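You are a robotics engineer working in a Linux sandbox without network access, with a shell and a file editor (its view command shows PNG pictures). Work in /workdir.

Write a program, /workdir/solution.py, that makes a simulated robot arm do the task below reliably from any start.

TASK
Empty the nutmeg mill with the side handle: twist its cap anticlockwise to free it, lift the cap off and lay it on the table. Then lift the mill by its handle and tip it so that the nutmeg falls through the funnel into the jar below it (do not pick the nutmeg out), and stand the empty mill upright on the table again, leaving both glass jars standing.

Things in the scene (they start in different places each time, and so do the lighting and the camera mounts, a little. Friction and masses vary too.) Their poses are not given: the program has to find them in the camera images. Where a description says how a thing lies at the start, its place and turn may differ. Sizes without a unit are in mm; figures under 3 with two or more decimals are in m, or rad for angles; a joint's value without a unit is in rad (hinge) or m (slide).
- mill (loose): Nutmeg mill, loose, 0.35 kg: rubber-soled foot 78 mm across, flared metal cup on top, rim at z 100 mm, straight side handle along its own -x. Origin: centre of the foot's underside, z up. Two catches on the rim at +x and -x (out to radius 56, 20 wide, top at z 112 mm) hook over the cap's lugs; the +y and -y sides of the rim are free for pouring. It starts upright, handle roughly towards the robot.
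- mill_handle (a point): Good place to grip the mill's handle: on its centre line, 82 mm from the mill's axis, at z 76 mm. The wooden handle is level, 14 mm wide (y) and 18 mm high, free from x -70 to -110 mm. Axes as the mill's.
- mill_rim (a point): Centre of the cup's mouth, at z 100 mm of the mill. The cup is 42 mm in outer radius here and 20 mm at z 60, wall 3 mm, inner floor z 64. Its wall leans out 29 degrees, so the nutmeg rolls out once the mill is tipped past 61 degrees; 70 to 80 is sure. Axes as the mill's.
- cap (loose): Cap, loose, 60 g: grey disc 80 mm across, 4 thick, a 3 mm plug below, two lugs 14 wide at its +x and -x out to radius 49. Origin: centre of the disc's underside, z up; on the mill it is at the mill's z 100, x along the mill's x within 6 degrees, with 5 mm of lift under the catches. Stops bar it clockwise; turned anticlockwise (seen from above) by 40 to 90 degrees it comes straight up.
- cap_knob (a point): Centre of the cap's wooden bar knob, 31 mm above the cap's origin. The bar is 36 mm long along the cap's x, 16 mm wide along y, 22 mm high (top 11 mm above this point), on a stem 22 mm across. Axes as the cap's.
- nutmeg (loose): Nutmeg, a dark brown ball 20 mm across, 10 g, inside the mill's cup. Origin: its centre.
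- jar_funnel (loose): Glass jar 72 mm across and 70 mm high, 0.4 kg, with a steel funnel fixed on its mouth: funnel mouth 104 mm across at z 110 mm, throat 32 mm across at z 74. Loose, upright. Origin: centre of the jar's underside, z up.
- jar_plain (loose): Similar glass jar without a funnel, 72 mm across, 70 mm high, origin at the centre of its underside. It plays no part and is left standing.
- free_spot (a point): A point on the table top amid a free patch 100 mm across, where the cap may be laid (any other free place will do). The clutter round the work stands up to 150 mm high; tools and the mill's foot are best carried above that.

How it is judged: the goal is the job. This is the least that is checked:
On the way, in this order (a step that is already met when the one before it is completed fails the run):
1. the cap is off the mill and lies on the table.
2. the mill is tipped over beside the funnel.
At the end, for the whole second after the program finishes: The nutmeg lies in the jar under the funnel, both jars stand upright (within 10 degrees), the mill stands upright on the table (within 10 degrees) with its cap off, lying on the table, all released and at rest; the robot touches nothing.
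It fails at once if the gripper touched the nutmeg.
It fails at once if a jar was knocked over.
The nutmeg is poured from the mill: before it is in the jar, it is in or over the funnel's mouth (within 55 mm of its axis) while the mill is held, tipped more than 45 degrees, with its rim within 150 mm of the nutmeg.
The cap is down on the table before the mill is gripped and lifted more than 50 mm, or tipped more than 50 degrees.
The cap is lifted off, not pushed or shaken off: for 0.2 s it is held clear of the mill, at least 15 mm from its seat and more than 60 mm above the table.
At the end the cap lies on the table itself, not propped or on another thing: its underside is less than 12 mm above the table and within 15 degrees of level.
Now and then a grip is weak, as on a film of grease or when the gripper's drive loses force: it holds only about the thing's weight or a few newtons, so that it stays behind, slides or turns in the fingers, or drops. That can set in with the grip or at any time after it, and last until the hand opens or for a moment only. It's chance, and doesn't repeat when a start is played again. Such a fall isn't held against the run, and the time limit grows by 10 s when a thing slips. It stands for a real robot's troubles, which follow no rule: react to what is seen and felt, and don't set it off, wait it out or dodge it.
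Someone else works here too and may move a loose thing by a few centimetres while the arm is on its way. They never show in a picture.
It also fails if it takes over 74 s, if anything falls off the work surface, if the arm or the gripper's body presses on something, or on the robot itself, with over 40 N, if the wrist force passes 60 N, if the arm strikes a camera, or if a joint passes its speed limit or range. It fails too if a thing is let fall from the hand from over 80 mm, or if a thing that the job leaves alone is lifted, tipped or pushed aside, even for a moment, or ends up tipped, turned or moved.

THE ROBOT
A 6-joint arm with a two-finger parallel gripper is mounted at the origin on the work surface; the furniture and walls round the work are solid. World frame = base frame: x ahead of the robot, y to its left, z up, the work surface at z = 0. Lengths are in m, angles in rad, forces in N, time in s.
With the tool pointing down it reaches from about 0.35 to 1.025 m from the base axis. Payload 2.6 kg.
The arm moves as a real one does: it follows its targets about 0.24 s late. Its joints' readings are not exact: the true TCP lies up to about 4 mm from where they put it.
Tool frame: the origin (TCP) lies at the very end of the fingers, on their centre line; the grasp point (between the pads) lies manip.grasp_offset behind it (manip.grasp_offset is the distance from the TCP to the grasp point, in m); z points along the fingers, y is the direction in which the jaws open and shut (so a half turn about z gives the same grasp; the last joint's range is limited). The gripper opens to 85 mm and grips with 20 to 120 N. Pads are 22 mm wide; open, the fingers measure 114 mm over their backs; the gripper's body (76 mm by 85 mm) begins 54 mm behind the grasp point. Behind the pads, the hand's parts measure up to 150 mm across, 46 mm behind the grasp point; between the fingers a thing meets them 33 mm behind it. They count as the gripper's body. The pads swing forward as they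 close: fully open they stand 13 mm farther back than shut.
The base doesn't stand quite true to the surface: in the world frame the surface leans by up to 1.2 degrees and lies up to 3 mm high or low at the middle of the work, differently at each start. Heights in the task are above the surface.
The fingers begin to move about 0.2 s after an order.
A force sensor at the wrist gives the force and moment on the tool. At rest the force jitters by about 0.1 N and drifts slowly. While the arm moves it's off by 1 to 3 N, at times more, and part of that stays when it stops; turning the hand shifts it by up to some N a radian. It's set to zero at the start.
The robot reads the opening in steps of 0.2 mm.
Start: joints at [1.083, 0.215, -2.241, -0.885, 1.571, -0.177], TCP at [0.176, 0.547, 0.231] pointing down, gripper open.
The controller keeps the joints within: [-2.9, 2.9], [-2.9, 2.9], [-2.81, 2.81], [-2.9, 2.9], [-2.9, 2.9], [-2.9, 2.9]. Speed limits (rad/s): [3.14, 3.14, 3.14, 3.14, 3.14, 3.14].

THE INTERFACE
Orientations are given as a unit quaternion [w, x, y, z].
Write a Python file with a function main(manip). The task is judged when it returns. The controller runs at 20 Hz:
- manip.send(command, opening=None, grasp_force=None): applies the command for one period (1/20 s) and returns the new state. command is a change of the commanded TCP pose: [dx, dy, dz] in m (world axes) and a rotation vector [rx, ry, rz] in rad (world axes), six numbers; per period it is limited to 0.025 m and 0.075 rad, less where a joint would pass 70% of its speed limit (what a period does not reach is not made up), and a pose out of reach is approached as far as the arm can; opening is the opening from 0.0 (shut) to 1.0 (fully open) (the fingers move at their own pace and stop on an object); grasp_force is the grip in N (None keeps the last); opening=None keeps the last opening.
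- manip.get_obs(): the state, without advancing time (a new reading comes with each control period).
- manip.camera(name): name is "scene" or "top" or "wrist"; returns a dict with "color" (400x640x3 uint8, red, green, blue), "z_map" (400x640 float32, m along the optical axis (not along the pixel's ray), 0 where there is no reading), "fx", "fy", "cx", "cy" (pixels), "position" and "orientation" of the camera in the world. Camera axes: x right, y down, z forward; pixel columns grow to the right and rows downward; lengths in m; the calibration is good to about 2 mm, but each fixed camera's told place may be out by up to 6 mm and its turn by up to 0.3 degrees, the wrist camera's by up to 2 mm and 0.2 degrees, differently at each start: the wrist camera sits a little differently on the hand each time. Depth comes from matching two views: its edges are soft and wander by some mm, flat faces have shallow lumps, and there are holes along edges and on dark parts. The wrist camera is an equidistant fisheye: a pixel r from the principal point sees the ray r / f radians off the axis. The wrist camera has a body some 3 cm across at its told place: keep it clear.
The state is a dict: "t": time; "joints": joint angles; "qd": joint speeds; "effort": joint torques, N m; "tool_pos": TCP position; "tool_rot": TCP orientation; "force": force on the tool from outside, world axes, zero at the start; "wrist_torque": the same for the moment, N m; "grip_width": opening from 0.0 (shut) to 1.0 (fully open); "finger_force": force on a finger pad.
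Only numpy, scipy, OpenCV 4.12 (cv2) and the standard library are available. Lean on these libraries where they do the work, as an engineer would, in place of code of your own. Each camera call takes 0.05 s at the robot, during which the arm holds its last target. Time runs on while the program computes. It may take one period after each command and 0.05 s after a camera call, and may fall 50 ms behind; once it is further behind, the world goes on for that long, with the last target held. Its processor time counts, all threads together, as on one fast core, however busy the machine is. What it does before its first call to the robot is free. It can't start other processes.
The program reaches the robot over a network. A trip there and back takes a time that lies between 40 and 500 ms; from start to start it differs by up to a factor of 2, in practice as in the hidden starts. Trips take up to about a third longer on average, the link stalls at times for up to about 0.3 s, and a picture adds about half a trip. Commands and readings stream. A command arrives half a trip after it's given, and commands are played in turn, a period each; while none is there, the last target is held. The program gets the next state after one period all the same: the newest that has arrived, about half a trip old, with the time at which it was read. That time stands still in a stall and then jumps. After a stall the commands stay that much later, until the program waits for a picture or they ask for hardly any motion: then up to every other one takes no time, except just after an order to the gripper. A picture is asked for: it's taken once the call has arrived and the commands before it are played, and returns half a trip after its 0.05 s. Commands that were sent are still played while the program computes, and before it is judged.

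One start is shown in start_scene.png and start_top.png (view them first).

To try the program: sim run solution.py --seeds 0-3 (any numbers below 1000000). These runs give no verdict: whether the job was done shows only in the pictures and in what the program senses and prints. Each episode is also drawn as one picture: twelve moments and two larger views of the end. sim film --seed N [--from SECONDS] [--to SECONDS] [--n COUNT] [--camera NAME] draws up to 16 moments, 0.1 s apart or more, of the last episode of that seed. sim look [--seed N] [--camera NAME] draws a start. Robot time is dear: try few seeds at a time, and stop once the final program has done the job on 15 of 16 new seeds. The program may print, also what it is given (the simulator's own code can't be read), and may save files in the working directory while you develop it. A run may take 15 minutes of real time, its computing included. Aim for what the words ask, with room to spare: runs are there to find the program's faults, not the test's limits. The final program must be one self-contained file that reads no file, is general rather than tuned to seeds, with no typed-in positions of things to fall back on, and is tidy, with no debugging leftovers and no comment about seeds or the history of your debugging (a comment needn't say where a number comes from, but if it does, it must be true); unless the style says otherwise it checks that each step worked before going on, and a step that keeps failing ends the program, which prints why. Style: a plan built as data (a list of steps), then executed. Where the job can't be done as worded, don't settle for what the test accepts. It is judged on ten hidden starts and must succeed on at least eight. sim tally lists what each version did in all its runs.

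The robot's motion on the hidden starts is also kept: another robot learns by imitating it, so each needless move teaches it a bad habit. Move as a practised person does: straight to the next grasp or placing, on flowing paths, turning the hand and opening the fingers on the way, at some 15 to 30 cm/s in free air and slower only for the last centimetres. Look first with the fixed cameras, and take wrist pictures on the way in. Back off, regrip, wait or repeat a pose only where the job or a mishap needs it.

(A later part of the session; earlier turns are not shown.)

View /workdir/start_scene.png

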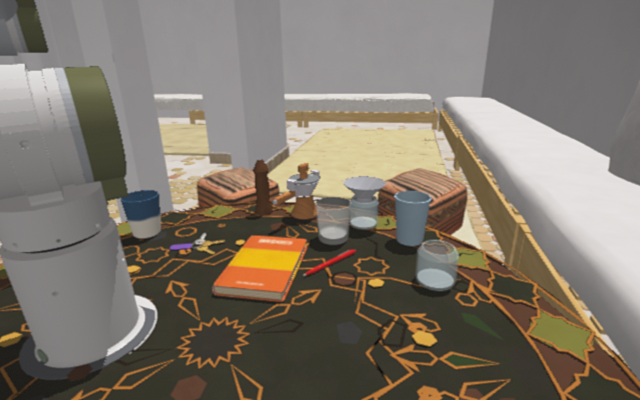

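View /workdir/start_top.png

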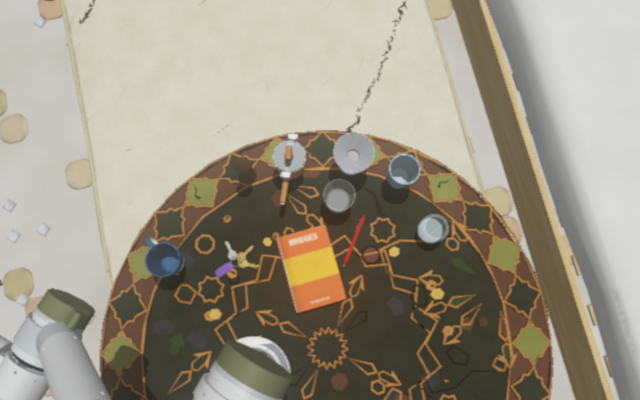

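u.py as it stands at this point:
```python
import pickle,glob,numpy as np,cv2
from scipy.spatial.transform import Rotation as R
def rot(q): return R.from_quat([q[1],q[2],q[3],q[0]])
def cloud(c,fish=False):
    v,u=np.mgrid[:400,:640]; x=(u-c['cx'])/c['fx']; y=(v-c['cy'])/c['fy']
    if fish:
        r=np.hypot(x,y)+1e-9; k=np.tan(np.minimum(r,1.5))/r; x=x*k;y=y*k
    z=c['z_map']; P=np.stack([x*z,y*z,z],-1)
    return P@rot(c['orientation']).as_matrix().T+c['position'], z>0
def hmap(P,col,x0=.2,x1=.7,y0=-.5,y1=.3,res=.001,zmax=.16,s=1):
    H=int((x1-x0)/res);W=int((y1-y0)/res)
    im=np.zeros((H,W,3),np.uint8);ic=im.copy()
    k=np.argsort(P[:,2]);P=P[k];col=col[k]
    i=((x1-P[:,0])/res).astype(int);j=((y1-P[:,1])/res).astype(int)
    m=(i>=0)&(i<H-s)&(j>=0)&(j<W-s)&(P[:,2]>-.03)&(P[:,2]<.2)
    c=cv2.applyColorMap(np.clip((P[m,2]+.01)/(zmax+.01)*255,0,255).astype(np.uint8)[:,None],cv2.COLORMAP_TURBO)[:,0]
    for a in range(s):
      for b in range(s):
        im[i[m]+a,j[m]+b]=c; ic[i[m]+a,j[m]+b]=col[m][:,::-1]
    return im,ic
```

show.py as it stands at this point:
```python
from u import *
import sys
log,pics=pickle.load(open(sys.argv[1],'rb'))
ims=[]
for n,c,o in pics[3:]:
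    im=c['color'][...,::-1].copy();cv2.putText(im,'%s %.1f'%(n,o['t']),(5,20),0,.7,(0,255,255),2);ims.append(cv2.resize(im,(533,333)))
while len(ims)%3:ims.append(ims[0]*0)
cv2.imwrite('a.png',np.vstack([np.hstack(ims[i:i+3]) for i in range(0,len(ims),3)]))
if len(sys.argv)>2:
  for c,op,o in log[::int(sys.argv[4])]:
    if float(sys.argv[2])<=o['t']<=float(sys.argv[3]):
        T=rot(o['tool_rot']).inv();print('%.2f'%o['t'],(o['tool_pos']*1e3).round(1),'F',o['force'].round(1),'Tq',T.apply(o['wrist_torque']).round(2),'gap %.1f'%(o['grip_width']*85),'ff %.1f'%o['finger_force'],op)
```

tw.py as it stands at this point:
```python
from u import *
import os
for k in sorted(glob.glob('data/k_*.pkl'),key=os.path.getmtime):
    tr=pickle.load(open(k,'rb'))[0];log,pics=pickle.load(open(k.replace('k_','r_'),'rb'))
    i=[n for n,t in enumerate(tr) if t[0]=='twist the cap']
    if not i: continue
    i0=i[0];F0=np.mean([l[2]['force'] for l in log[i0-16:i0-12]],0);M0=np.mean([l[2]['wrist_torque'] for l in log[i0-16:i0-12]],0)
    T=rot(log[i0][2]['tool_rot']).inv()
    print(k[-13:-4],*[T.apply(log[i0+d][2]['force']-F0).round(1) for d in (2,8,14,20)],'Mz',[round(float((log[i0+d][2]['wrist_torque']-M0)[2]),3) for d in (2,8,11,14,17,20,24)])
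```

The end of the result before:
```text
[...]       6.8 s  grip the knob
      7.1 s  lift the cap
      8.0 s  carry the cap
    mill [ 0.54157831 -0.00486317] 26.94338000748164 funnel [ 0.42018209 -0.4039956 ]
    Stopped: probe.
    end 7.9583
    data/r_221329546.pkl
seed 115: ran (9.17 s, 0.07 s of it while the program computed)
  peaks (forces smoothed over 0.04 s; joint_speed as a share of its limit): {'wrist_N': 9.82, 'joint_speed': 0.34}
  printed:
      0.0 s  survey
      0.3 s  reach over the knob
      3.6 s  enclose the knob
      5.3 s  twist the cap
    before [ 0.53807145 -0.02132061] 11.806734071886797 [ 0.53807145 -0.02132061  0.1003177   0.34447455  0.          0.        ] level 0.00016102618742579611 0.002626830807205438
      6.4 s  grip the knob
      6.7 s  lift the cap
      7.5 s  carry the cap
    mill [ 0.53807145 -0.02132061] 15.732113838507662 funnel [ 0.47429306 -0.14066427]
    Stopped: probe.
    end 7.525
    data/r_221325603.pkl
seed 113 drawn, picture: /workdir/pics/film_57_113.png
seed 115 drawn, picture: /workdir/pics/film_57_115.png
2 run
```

```bash
cd /workdir && cat > tw3.py <<'E'
from u import *
import sys
for n in sys.argv[1:]:
    tr=pickle.load(open(f'data/k_{n}.pkl','rb'))[0];log,pics=pickle.load(open(f'data/r_{n}.pkl','rb'))
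    i0=[n for n,t in enumerate(tr) if t[0]=='twist the cap'][0]
    p0=log[i0][2]['tool_pos'];R0=rot(log[i0][2]['tool_rot'])
    print(n)
    for j in range(i0-4,min(i0+44,len(log))):
        o=log[j][2];print(tr[j][0][:6],'%.2f'%o['t'],'yaw %.0f'%np.degrees((rot(o['tool_rot'])*R0.inv()).as_rotvec()[2]),((o['tool_pos']-p0)*1e3).round(1),'F',o['force'].round(1),'Mz %.3f'%o['wrist_torque'][2],'gap %.1f'%(o['grip_width']*85),'ff %.0f'%o['finger_force'])
E
python3 tw3.py 221325603 221329546
cat > replay.py <<'E'
import pickle,sys,numpy as np,solution as S
from scipy.spatial.transform import Rotation
log,pics=pickle.load(open('data/r_221329546.pkl','rb'))
class M:
    i=0;o=pics[0][2]
    def get_obs(s):return s.o
    def camera(s,n):
        m,c,s.o=pics[s.i];s.i+=1;assert m==n;return c
j=S.Job(M());j.survey()
for k in range(4):
    s=j.look();print('look',k,'t',j.arm.state['t'],'cap',j.cap.round(4),'datum',j.datum)
    z=j.cap[2]+(j.datum or 0);xy,sc=S.match_rings(s.points-[0,0,z],S.CAP_RINGS,j.cap[:2],.075);top=S.fit_disc(s.points,np.r_[xy,z+S.DISC_TOP]);print(xy,sc,top)
    if top:
        local=Rotation.align_vectors(top[1],[0,0,1])[0].apply(s.points-np.r_[xy,top[0]],inverse=True)
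        bar=local[(np.hypot(local[:,0],local[:,1])<.04)&(abs(local[:,2]-S.KNOB_TOP+S.DISC_TOP)<.004),:2];print(len(bar))
        if len(bar)>3:
            bar=bar[np.linalg.norm(bar-np.median(bar,axis=0),axis=1)<.023];ax=np.linalg.eigh(np.cov(bar.T))[1];lo,hi=np.percentile(bar@ax,[2,98],axis=0);print(hi-lo)
    print(j.locate_cap(s,.075,[j.cap[2]]))
E
python3 replay.py; python3 show.py data/r_221329546.pkl
```

View /workdir/a.png

```text
221325603
enclos 5.15 yaw -0 [0.4 0.1 0.8] F [ 0.4 -0.3 -0.2] Mz -0.016 gap 37.5 ff 0
enclos 5.20 yaw -0 [0.3 0.1 0.5] F [ 0.2 -0.1 -0.2] Mz -0.012 gap 37.5 ff 0
enclos 5.23 yaw -0 [0.2 0.1 0.4] F [ 0.4 -0.1 -0.1] Mz -0.007 gap 36.8 ff 0
enclos 5.28 yaw -0 [0.1 0.1 0.2] F [ 0.3 -0.1 -0.1] Mz -0.005 gap 31.5 ff 0
twist  5.34 yaw 0 [0. 0. 0.] F [ 0.6 -1.  -0.1] Mz -0.003 gap 21.7 ff 0
twist  5.38 yaw 0 [ 0.4 -0.1  0.4] F [-1.7 -0.9  8.5] Mz -0.018 gap 19.0 ff 7
twist  5.44 yaw 0 [ 0.8 -0.2  0.8] F [1.1 0.5 6.7] Mz 0.020 gap 18.7 ff 5
twist  5.49 yaw 0 [ 0.8 -0.2  0.8] F [1.3 0.4 4.2] Mz 0.015 gap 18.7 ff 5
twist  5.54 yaw 0 [ 0.8 -0.2  0.8] F [-0.2  0.3  6.3] Mz -0.018 gap 18.7 ff 5
twist  5.60 yaw 0 [ 0.8 -0.2  0.8] F [-0.6 -0.2  5.9] Mz -0.056 gap 18.7 ff 6
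twist  5.64 yaw 1 [ 0.8 -0.2  0.8] F [0.  0.3 5.6] Mz -0.072 gap 18.7 ff 6
twist  5.70 yaw 2 [ 0.8 -0.2  0.8] F [0.2 0.2 5.4] Mz -0.058 gap 18.7 ff 6
twist  5.74 yaw 3 [ 0.8 -0.1  0.8] F [0.6 0.1 5.1] Mz -0.068 gap 18.7 ff 6
twist  5.79 yaw 5 [ 0.8 -0.2  0.8] F [-0.3 -0.5  4.9] Mz -0.065 gap 18.7 ff 6
twist  5.83 yaw 7 [ 0.8 -0.2  0.8] F [ 0.3 -0.   4.9] Mz -0.075 gap 18.7 ff 6
twist  5.89 yaw 10 [ 0.8 -0.2  0.8] F [0.  0.1 6. ] Mz -0.071 gap 18.7 ff 6
twist  5.94 yaw 13 [ 0.8 -0.2  0.8] F [-0.1 -0.1  5.6] Mz -0.070 gap 18.7 ff 6
twist  5.98 yaw 15 [ 0.8 -0.2  0.8] F [-0.6 -0.2  6.3] Mz -0.074 gap 18.7 ff 6
twist  6.04 yaw 19 [ 0.8 -0.2  0.8] F [ 0.5 -0.2  5.9] Mz -0.071 gap 18.7 ff 6
twist  6.09 yaw 21 [ 0.8 -0.2  0.8] F [ 0.2 -0.1  6.2] Mz -0.073 gap 18.7 ff 6
twist  6.14 yaw 25 [ 0.8 -0.2  0.8] F [1.  0.5 5.5] Mz -0.075 gap 18.7 ff 6
twist  6.19 yaw 28 [ 0.8 -0.2  0.8] F [0.1 0.4 5.9] Mz -0.067 gap 18.7 ff 6
grip t 6.42 yaw 41 [ 0.8 -0.2  0.9] F [ 0.  -0.1  5.9] Mz -0.064 gap 18.7 ff 6
grip t 6.47 yaw 42 [ 0.8 -0.2  0.9] F [-0.1  0.4  6.3] Mz -0.077 gap 18.7 ff 6
grip t 6.52 yaw 44 [ 0.8 -0.2  0.9] F [ 0.3 -0.1  6.4] Mz -0.080 gap 18.7 ff 6
grip t 6.55 yaw 45 [ 0.8 -0.2  0.9] F [ 0.2 -0.4  6. ] Mz -0.076 gap 18.7 ff 6
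grip t 6.61 yaw 47 [ 0.8 -0.2  0.9] F [0.5 0.1 6.3] Mz -0.077 gap 18.7 ff 6
grip t 6.67 yaw 49 [ 1.  -0.2  1. ] F [-2.2  1.  10.9] Mz -0.053 gap 15.4 ff 25
lift t 6.72 yaw 50 [ 1.  -0.2  1. ] F [-0.8  0.6  8. ] Mz -0.096 gap 15.4 ff 28
lift t 6.76 yaw 52 [ 1.  -0.2  1. ] F [0.2 0.6 6.5] Mz -0.077 gap 15.4 ff 28
lift t 6.81 yaw 53 [ 1.  -0.2  1. ] F [0.1 0.  6.8] Mz -0.084 gap 15.4 ff 28
lift t 6.87 yaw 54 [ 1.3 -0.3  1. ] F [0.6 0.4 6.2] Mz -0.087 gap 15.4 ff 27
lift t 6.91 yaw 54 [ 1.4 -0.3  1. ] F [0.6 0.2 6.7] Mz -0.083 gap 15.4 ff 28
lift t 6.96 yaw 55 [ 1.5 -0.4  1. ] F [ 0.3 -0.   7.4] Mz -0.086 gap 15.4 ff 28
lift t 7.01 yaw 55 [ 1.6 -0.4  1. ] F [ 0.  -0.2  9.7] Mz -0.102 gap 15.4 ff 28
lift t 7.07 yaw 56 [ 1.6 -0.4  1. ] F [ 1.6 -0.1  8.2] Mz -0.045 gap 15.4 ff 28
lift t 7.11 yaw 56 [ 1.  -0.3  1.1] F [ 1.4 -0.3  3.8] Mz 0.009 gap 15.4 ff 27
lift t 7.15 yaw 56 [-0.  -0.   1.2] F [ 0.8 -0.4  1.2] Mz -0.002 gap 15.4 ff 27
lift t 7.21 yaw 56 [-1.4  0.3  2.1] F [-0.5  0.  -1.7] Mz -0.005 gap 15.4 ff 26
lift t 7.26 yaw 56 [-1.2  0.2  4.8] F [ 0.4 -0.7 -1.1] Mz -0.016 gap 15.4 ff 26
lift t 7.30 yaw 56 [-0.3  0.   8.2] F [ 0.5 -0.5 -1. ] Mz 0.004 gap 15.4 ff 26
lift t 7.37 yaw 56 [ 0.9 -0.2 14. ] F [ 0.2 -0.  -1.5] Mz 0.000 gap 15.4 ff 26
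221329546
enclos 5.57 yaw 0 [ 0.2 -0.   1. ] F [-0.4 -0.2 -0.7] Mz -0.013 gap 37.5 ff 0
enclos 5.61 yaw 0 [ 0.2 -0.   0.7] F [-0.2 -0.1 -0.5] Mz -0.002 gap 37.5 ff 0
enclos 5.66 yaw 0 [ 0.1 -0.   0.4] F [-0.2  0.1 -0.4] Mz -0.015 gap 37.5 ff 0
enclos 5.72 yaw 0 [ 0.1 -0.   0.2] F [-0.2  0.  -0.4] Mz -0.006 gap 32.8 ff 0
twist  5.77 yaw 0 [0. 0. 0.] F [-0.2 -0.1 -0.4] Mz -0.014 gap 25.5 ff 0
twist  5.82 yaw -0 [-0.1  0.  -0.1] F [-0.2 -0.2 -0.3] Mz -0.014 gap 19.3 ff 0
twist  5.87 yaw -0 [-0.1  0.  -0.2] F [-0.3 -0.1 -0.3] Mz -0.014 gap 18.7 ff 0
twist  5.92 yaw -0 [-0.2  0.  -0.3] F [-0.4 -0.  -0.2] Mz -0.018 gap 18.7 ff 0
twist  5.97 yaw -0 [-0.2  0.  -0.4] F [-0.3 -0.1 -0.3] Mz -0.016 gap 18.7 ff 0
twist  6.02 yaw 0 [-0.2  0.1 -0.5] F [-0.1  0.2 -0.2] Mz -0.008 gap 18.7 ff 0
twist  6.07 yaw 1 [-0.3  0.1 -0.5] F [-0.  -0.2 -0.6] Mz -0.010 gap 18.7 ff 0
twist  6.12 yaw 2 [-0.3  0.1 -0.5] F [ 0.2 -0.7 -0.3] Mz -0.007 gap 18.7 ff 0
twist  6.17 yaw 4 [-0.3  0.1 -0.5] F [-0.4 -0.1 -0.2] Mz -0.021 gap 18.7 ff 0
twist  6.22 yaw 6 [-0.3  0.1 -0.6] F [-0.8  0.2 -0.3] Mz -0.013 gap 18.7 ff 0
twist  6.27 yaw 9 [-0.3  0.1 -0.5] F [-0.8 -0.  -0.6] Mz -0.035 gap 18.7 ff 0
twist  6.32 yaw 11 [-0.3  0.1 -0.6] F [-0.8 -0.4 -0.3] Mz -0.034 gap 18.7 ff 0
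twist  6.36 yaw 14 [-0.3  0.1 -0.6] F [-0.8 -0.4 -0.2] Mz -0.034 gap 18.7 ff 0
twist  6.42 yaw 17 [-0.3  0.1 -0.6] F [-0.2 -0.3 -0.2] Mz -0.010 gap 18.7 ff 0
twist  6.47 yaw 20 [-0.3  0.1 -0.6] F [-0.6  0.6 -0.4] Mz -0.015 gap 18.7 ff 0
twist  6.52 yaw 23 [-0.3  0.1 -0.6] F [-0.6 -0.2 -0.8] Mz -0.022 gap 18.7 ff 0
twist  6.57 yaw 26 [-0.3  0.1 -0.6] F [-0.2 -0.2 -1.1] Mz -0.026 gap 18.7 ff 0
twist  6.62 yaw 29 [-0.3  0.1 -0.6] F [ 0.4 -0.2 -0.4] Mz -0.016 gap 18.7 ff 0
twist  6.67 yaw 33 [-0.3  0.1 -0.6] F [-0.3 -0.5 -0.1] Mz -0.002 gap 18.7 ff 0
grip t 6.85 yaw 44 [-0.3  0.1 -0.6] F [-0.2  0.8 -0.3] Mz 0.030 gap 18.7 ff 0
grip t 6.91 yaw 46 [-0.3  0.1 -0.5] F [-0.6  0.1 -0.9] Mz 0.017 gap 18.7 ff 0
grip t 6.96 yaw 48 [-0.3  0.1 -0.6] F [-0.8  0.2 -0.5] Mz -0.008 gap 18.7 ff 0
grip t 7.01 yaw 50 [-0.3  0.1 -0.6] F [-0.8  0.2 -0.5] Mz 0.014 gap 18.7 ff 0
grip t 7.06 yaw 52 [-0.3  0.1 -0.6] F [-0.8 -0.4 -0.2] Mz -0.001 gap 18.7 ff 0
grip t 7.11 yaw 54 [-0.1 -0.  -0.4] F [ 0.2 -1.   0.7] Mz 0.003 gap 15.4 ff 23
lift t 7.16 yaw 55 [-0.2 -0.  -0.4] F [ 0.2 -0.9  1.1] Mz -0.017 gap 15.4 ff 23
lift t 7.20 yaw 57 [-0.1 -0.  -0.4] F [ 0.2 -0.9 -0.1] Mz -0.008 gap 15.4 ff 22
lift t 7.25 yaw 58 [-0.1 -0.  -0.4] F [-0.3 -0.5  0.6] Mz 0.009 gap 15.4 ff 23
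lift t 7.31 yaw 59 [ 0.1 -0.1 -0.4] F [-0.4 -0.3  0.7] Mz -0.001 gap 15.4 ff 23
lift t 7.35 yaw 60 [ 0.3 -0.2 -0.4] F [-0.4 -0.6  1. ] Mz 0.009 gap 15.4 ff 23
lift t 7.40 yaw 60 [ 0.6 -0.2 -0.4] F [-1.1 -0.5  2.2] Mz -0.005 gap 15.4 ff 23
lift t 7.46 yaw 60 [ 1.  -0.3 -0.4] F [-1.8 -0.7  4.9] Mz -0.023 gap 15.4 ff 23
lift t 7.51 yaw 61 [ 0.8 -0.4 -0.3] F [ 0.3 -1.3  0.4] Mz -0.001 gap 15.4 ff 23
lift t 7.54 yaw 61 [ 0.4 -0.1  0. ] F [ 0.1 -0.3 -1.7] Mz 0.017 gap 15.4 ff 22
lift t 7.61 yaw 61 [0.3 0.1 2.3] F [-0.6  0.7 -2. ] Mz 0.002 gap 15.4 ff 22
lift t 7.66 yaw 61 [ 1.  -0.1  5.4] F [ 0.1  0.  -1.2] Mz -0.008 gap 15.4 ff 22
lift t 7.71 yaw 61 [ 1.4 -0.2  8.6] F [-1.  -1.  -1.8] Mz -0.009 gap 15.4 ff 22
lift t 7.76 yaw 61 [ 1.5 -0.3 11.9] F [-0.8 -0.3 -1.6] Mz 0.014 gap 15.4 ff 22
lift t 7.80 yaw 61 [ 1.8 -0.2 15.2] F [ 0.2  0.3 -1.3] Mz 0.027 gap 15.4 ff 22
look 0 t 2.6167 cap [0.546  0.002  0.1    0.5123 0.     0.    ] datum None
[ 0.538 -0.002] 0.72284484 (np.float64(0.10658499139063932), array([-0.01335628,  0.02020293,  0.99970668]))
55
[0.01173975 0.02843572]
True
look 1 t 3.65 cap [ 0.5394 -0.0031  0.1     0.6558  0.      0.    ] datum 0.0026248228475287128
[ 0.542 -0.002] 0.8250847 (np.float64(0.10674198321918026), array([-0.00320465,  0.00182371,  0.9999932 ]))
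187
[0.01324757 0.02213199]
False
look 2 t 3.9 cap [ 0.5394 -0.0031  0.1     0.6558  0.      0.    ] datum 0.0026248228475287128
[ 0.538 -0.006] 0.84629774 (np.float64(0.10678738619692693), array([-2.50547449e-03, -2.41501815e-04,  9.99996832e-01]))
288
[0.01279041 0.03009602]
True
look 3 t 4.5 cap [ 0.5417 -0.0047  0.1002  0.5356  0.      0.    ] datum 0.0026248228475287128
[ 0.542 -0.006] 0.8585745 (np.float64(0.10680647607807969), array([ 8.70058656e-04, -9.51652007e-05,  9.99999617e-01]))
280
[0.01223022 0.02999328]
True
```

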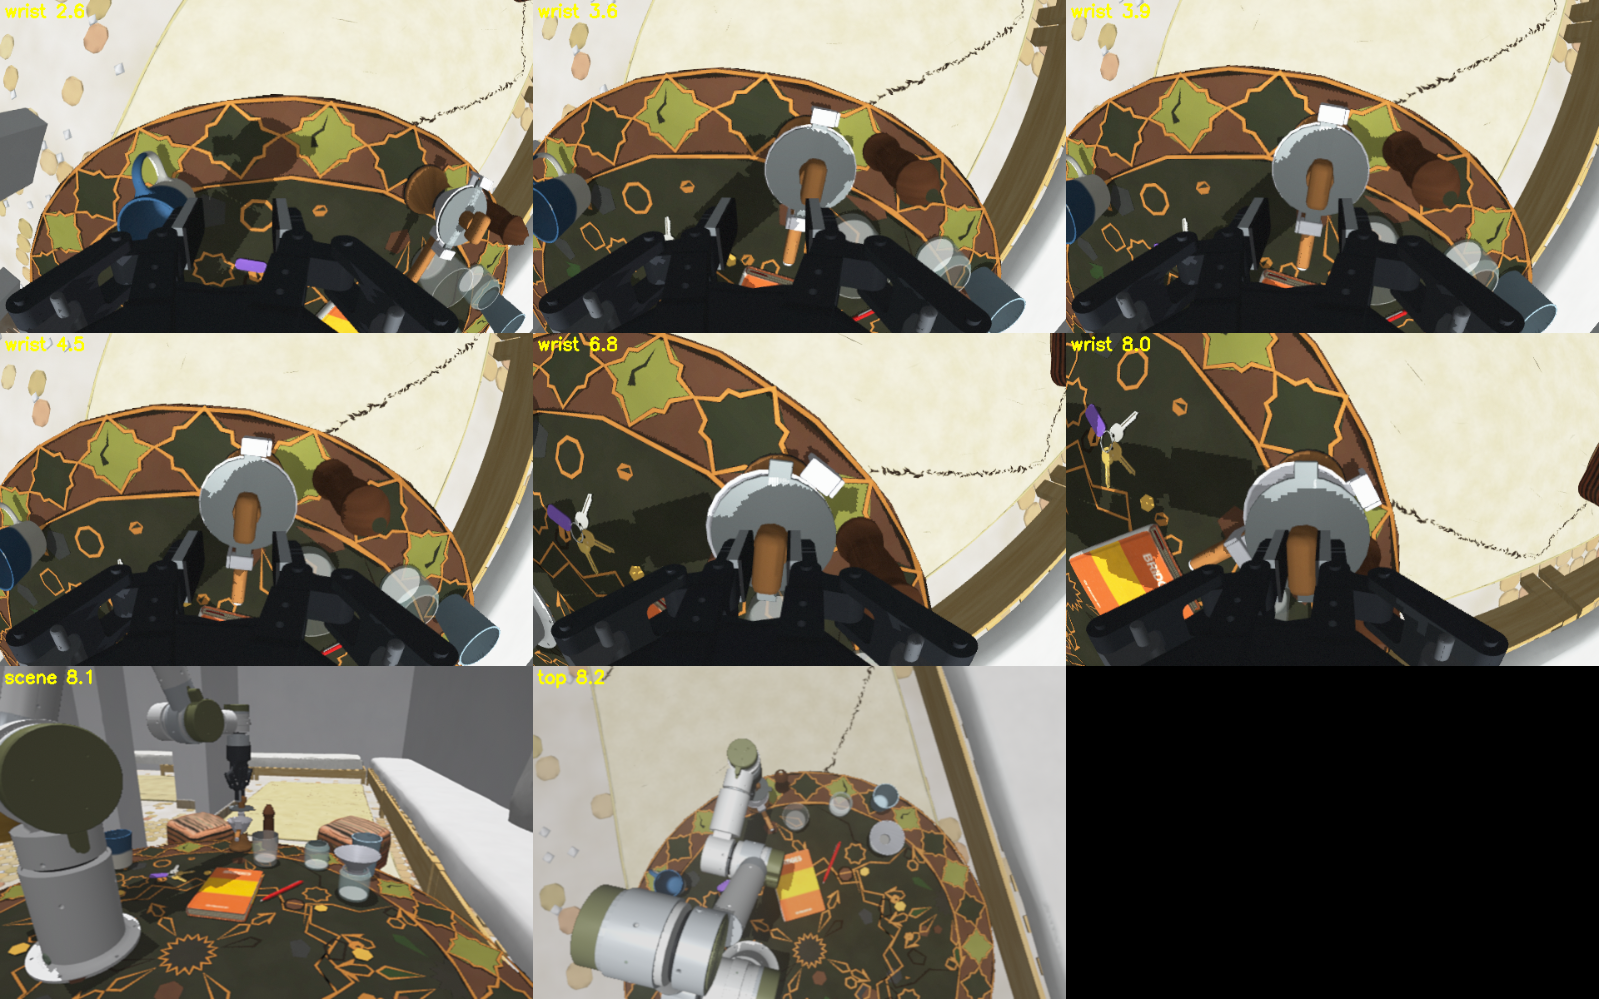

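```bash
cd /workdir && cat > dep.py <<'E'
from u import *
import os,solution as S
p0=S.forward_kinematics(S.START_JOINTS)[0]
for k in sorted(glob.glob('data/k_*.pkl'),key=os.path.getmtime):
    tr=pickle.load(open(k,'rb'))[0];log,pics=pickle.load(open(k.replace('k_','r_'),'rb'))
    i=[n for n,t in enumerate(tr) if t[0]=='twist the cap']
    i0=i[0]+12;o=log[i0][2]
    cmd=p0+np.cumsum([l[0][:3] for l in log],0)[i0]
    c=[(c,oo) for n,c,oo in pics if n=='wrist' and oo['t']>o['t']][0]
    P,v=cloud(c[0],True);T=rot(c[1]['tool_rot']).inv();Q=T.apply(P[v]-c[1]['tool_pos'])
    r=np.hypot(Q[:,0],Q[:,1]);d=Q[(r>.022)&(r<.035)&(Q[:,0]>.016)&(Q[:,2]>0)&(Q[:,2]<.035),2];b=Q[(abs(Q[:,1])<.003)&(abs(Q[:,0])<.012)&(Q[:,2]<0)&(Q[:,2]>-.03),2]
    print(k[-13:-4],'start',((log[0][2]['tool_pos']-p0)*1e3).round(1),'read-cmd',((o['tool_pos']-cmd)*1e3).round(1),'tcp z in cap by disc %.1f by bar %.1f'%(np.median(d)*1e3+4,42+np.median(b)*1e3),'Fz %.1f ff %.0f'%(o['force'][2],o['finger_force']))
E
python3 dep.py 2>/dev/null
```

```text
218489314 start [-0.5 -1.3 -4.2] read-cmd [0.9 0.  0.7] tcp z in cap by disc 25.6 by bar 25.6 Fz 5.8 ff 23
218512157 start [-0.2 -0.9 -0.9] read-cmd [ 0.9 -0.1  0.8] tcp z in cap by disc 25.6 by bar 25.7 Fz 4.3 ff 23
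218513082 start [-1.9 -4.1 -6.9] read-cmd [ 0.9 -0.   0.8] tcp z in cap by disc 25.7 by bar 25.9 Fz 4.1 ff 23
218540321 start [-1.5 -3.6 -3.6] read-cmd [ 0.9 -0.2  0.7] tcp z in cap by disc 25.7 by bar 25.9 Fz 3.8 ff 22
218550380 start [-0.1 -1.  -0.9] read-cmd [ 0.9 -0.1  0.7] tcp z in cap by disc 25.8 by bar 26.0 Fz 5.0 ff 23
218579644 start [-0.2 -0.9 -0.9] read-cmd [ 0.1  0.2 -0.1] tcp z in cap by disc 25.2 by bar 25.6 Fz 0.5 ff 1
218839762 start [-1.5 -3.6 -3.6] read-cmd [ 0.9 -0.2  0.7] tcp z in cap by disc 25.7 by bar 25.9 Fz 3.8 ff 22
218861566 start [-2.  -4.2 -7.1] read-cmd [ 0.8 -0.   0.7] tcp z in cap by disc 25.6 by bar 25.7 Fz 2.6 ff 23
218936587 start [-0.3 -0.9 -0.9] read-cmd [0.2 0.2 0. ] tcp z in cap by disc 25.3 by bar 25.7 Fz 0.8 ff 4
219053159 start [-0.1 -0.9 -0.9] read-cmd [ 1.  -0.1  0.9] tcp z in cap by disc 25.9 by bar 26.2 Fz 4.9 ff 23
219078939 start [-0.2 -0.9 -0.9] read-cmd [ 0.9 -0.1  0.9] tcp z in cap by disc 25.8 by bar 25.8 Fz 4.4 ff 22
219106054 start [-0.2 -0.9 -0.9] read-cmd [1.  0.1 0.9] tcp z in cap by disc 25.6 by bar 25.6 Fz 5.1 ff 23
219363104 start [-0.2 -0.9 -0.9] read-cmd [ 0.9 -0.1  0.8] tcp z in cap by disc 25.7 by bar 25.8 Fz 5.1 ff 23
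219370429 start [-0.1 -1.  -0.9] read-cmd [ 1.  -0.2  0.8] tcp z in cap by disc 25.9 by bar 26.1 Fz 5.1 ff 23
219383454 start [-0.3 -1.4 -4.3] read-cmd [ 1.  -0.1  0.9] tcp z in cap by disc 25.6 by bar 25.6 Fz 4.7 ff 23
219591680 start [-1.5 -3.6 -3.5] read-cmd [ 1.  -0.1  0.9] tcp z in cap by disc 25.7 by bar 25.9 Fz 5.0 ff 23
219599963 start [-1.8 -4.2 -7.1] read-cmd [ 0.9 -0.1  0.8] tcp z in cap by disc 25.7 by bar 25.9 Fz 4.4 ff 23
219736258 start [-0.5 -1.3 -4.2] read-cmd [ 0.8 -0.2  0.6] tcp z in cap by disc 25.7 by bar 26.0 Fz 2.9 ff 23
219795899 start [-1.5 -3.6 -3.5] read-cmd [ 1.  -0.   0.9] tcp z in cap by disc 25.7 by bar 25.8 Fz 4.9 ff 23
221210961 start [-0.2 -0.9 -0.9] read-cmd [ 1.7 -0.3  1.6] tcp z in cap by disc 26.3 by bar 26.4 Fz 8.3 ff 46
221325603 start [-0.2 -0.9 -0.9] read-cmd [ 1.6 -0.3  1.7] tcp z in cap by disc 26.5 by bar 26.5 Fz 5.6 ff 6
221329546 start [-1.9 -4.  -6.8] read-cmd [ 0.4 -0.   0.3] tcp z in cap by disc 25.2 by bar 25.1 Fz -0.2 ff 0
```

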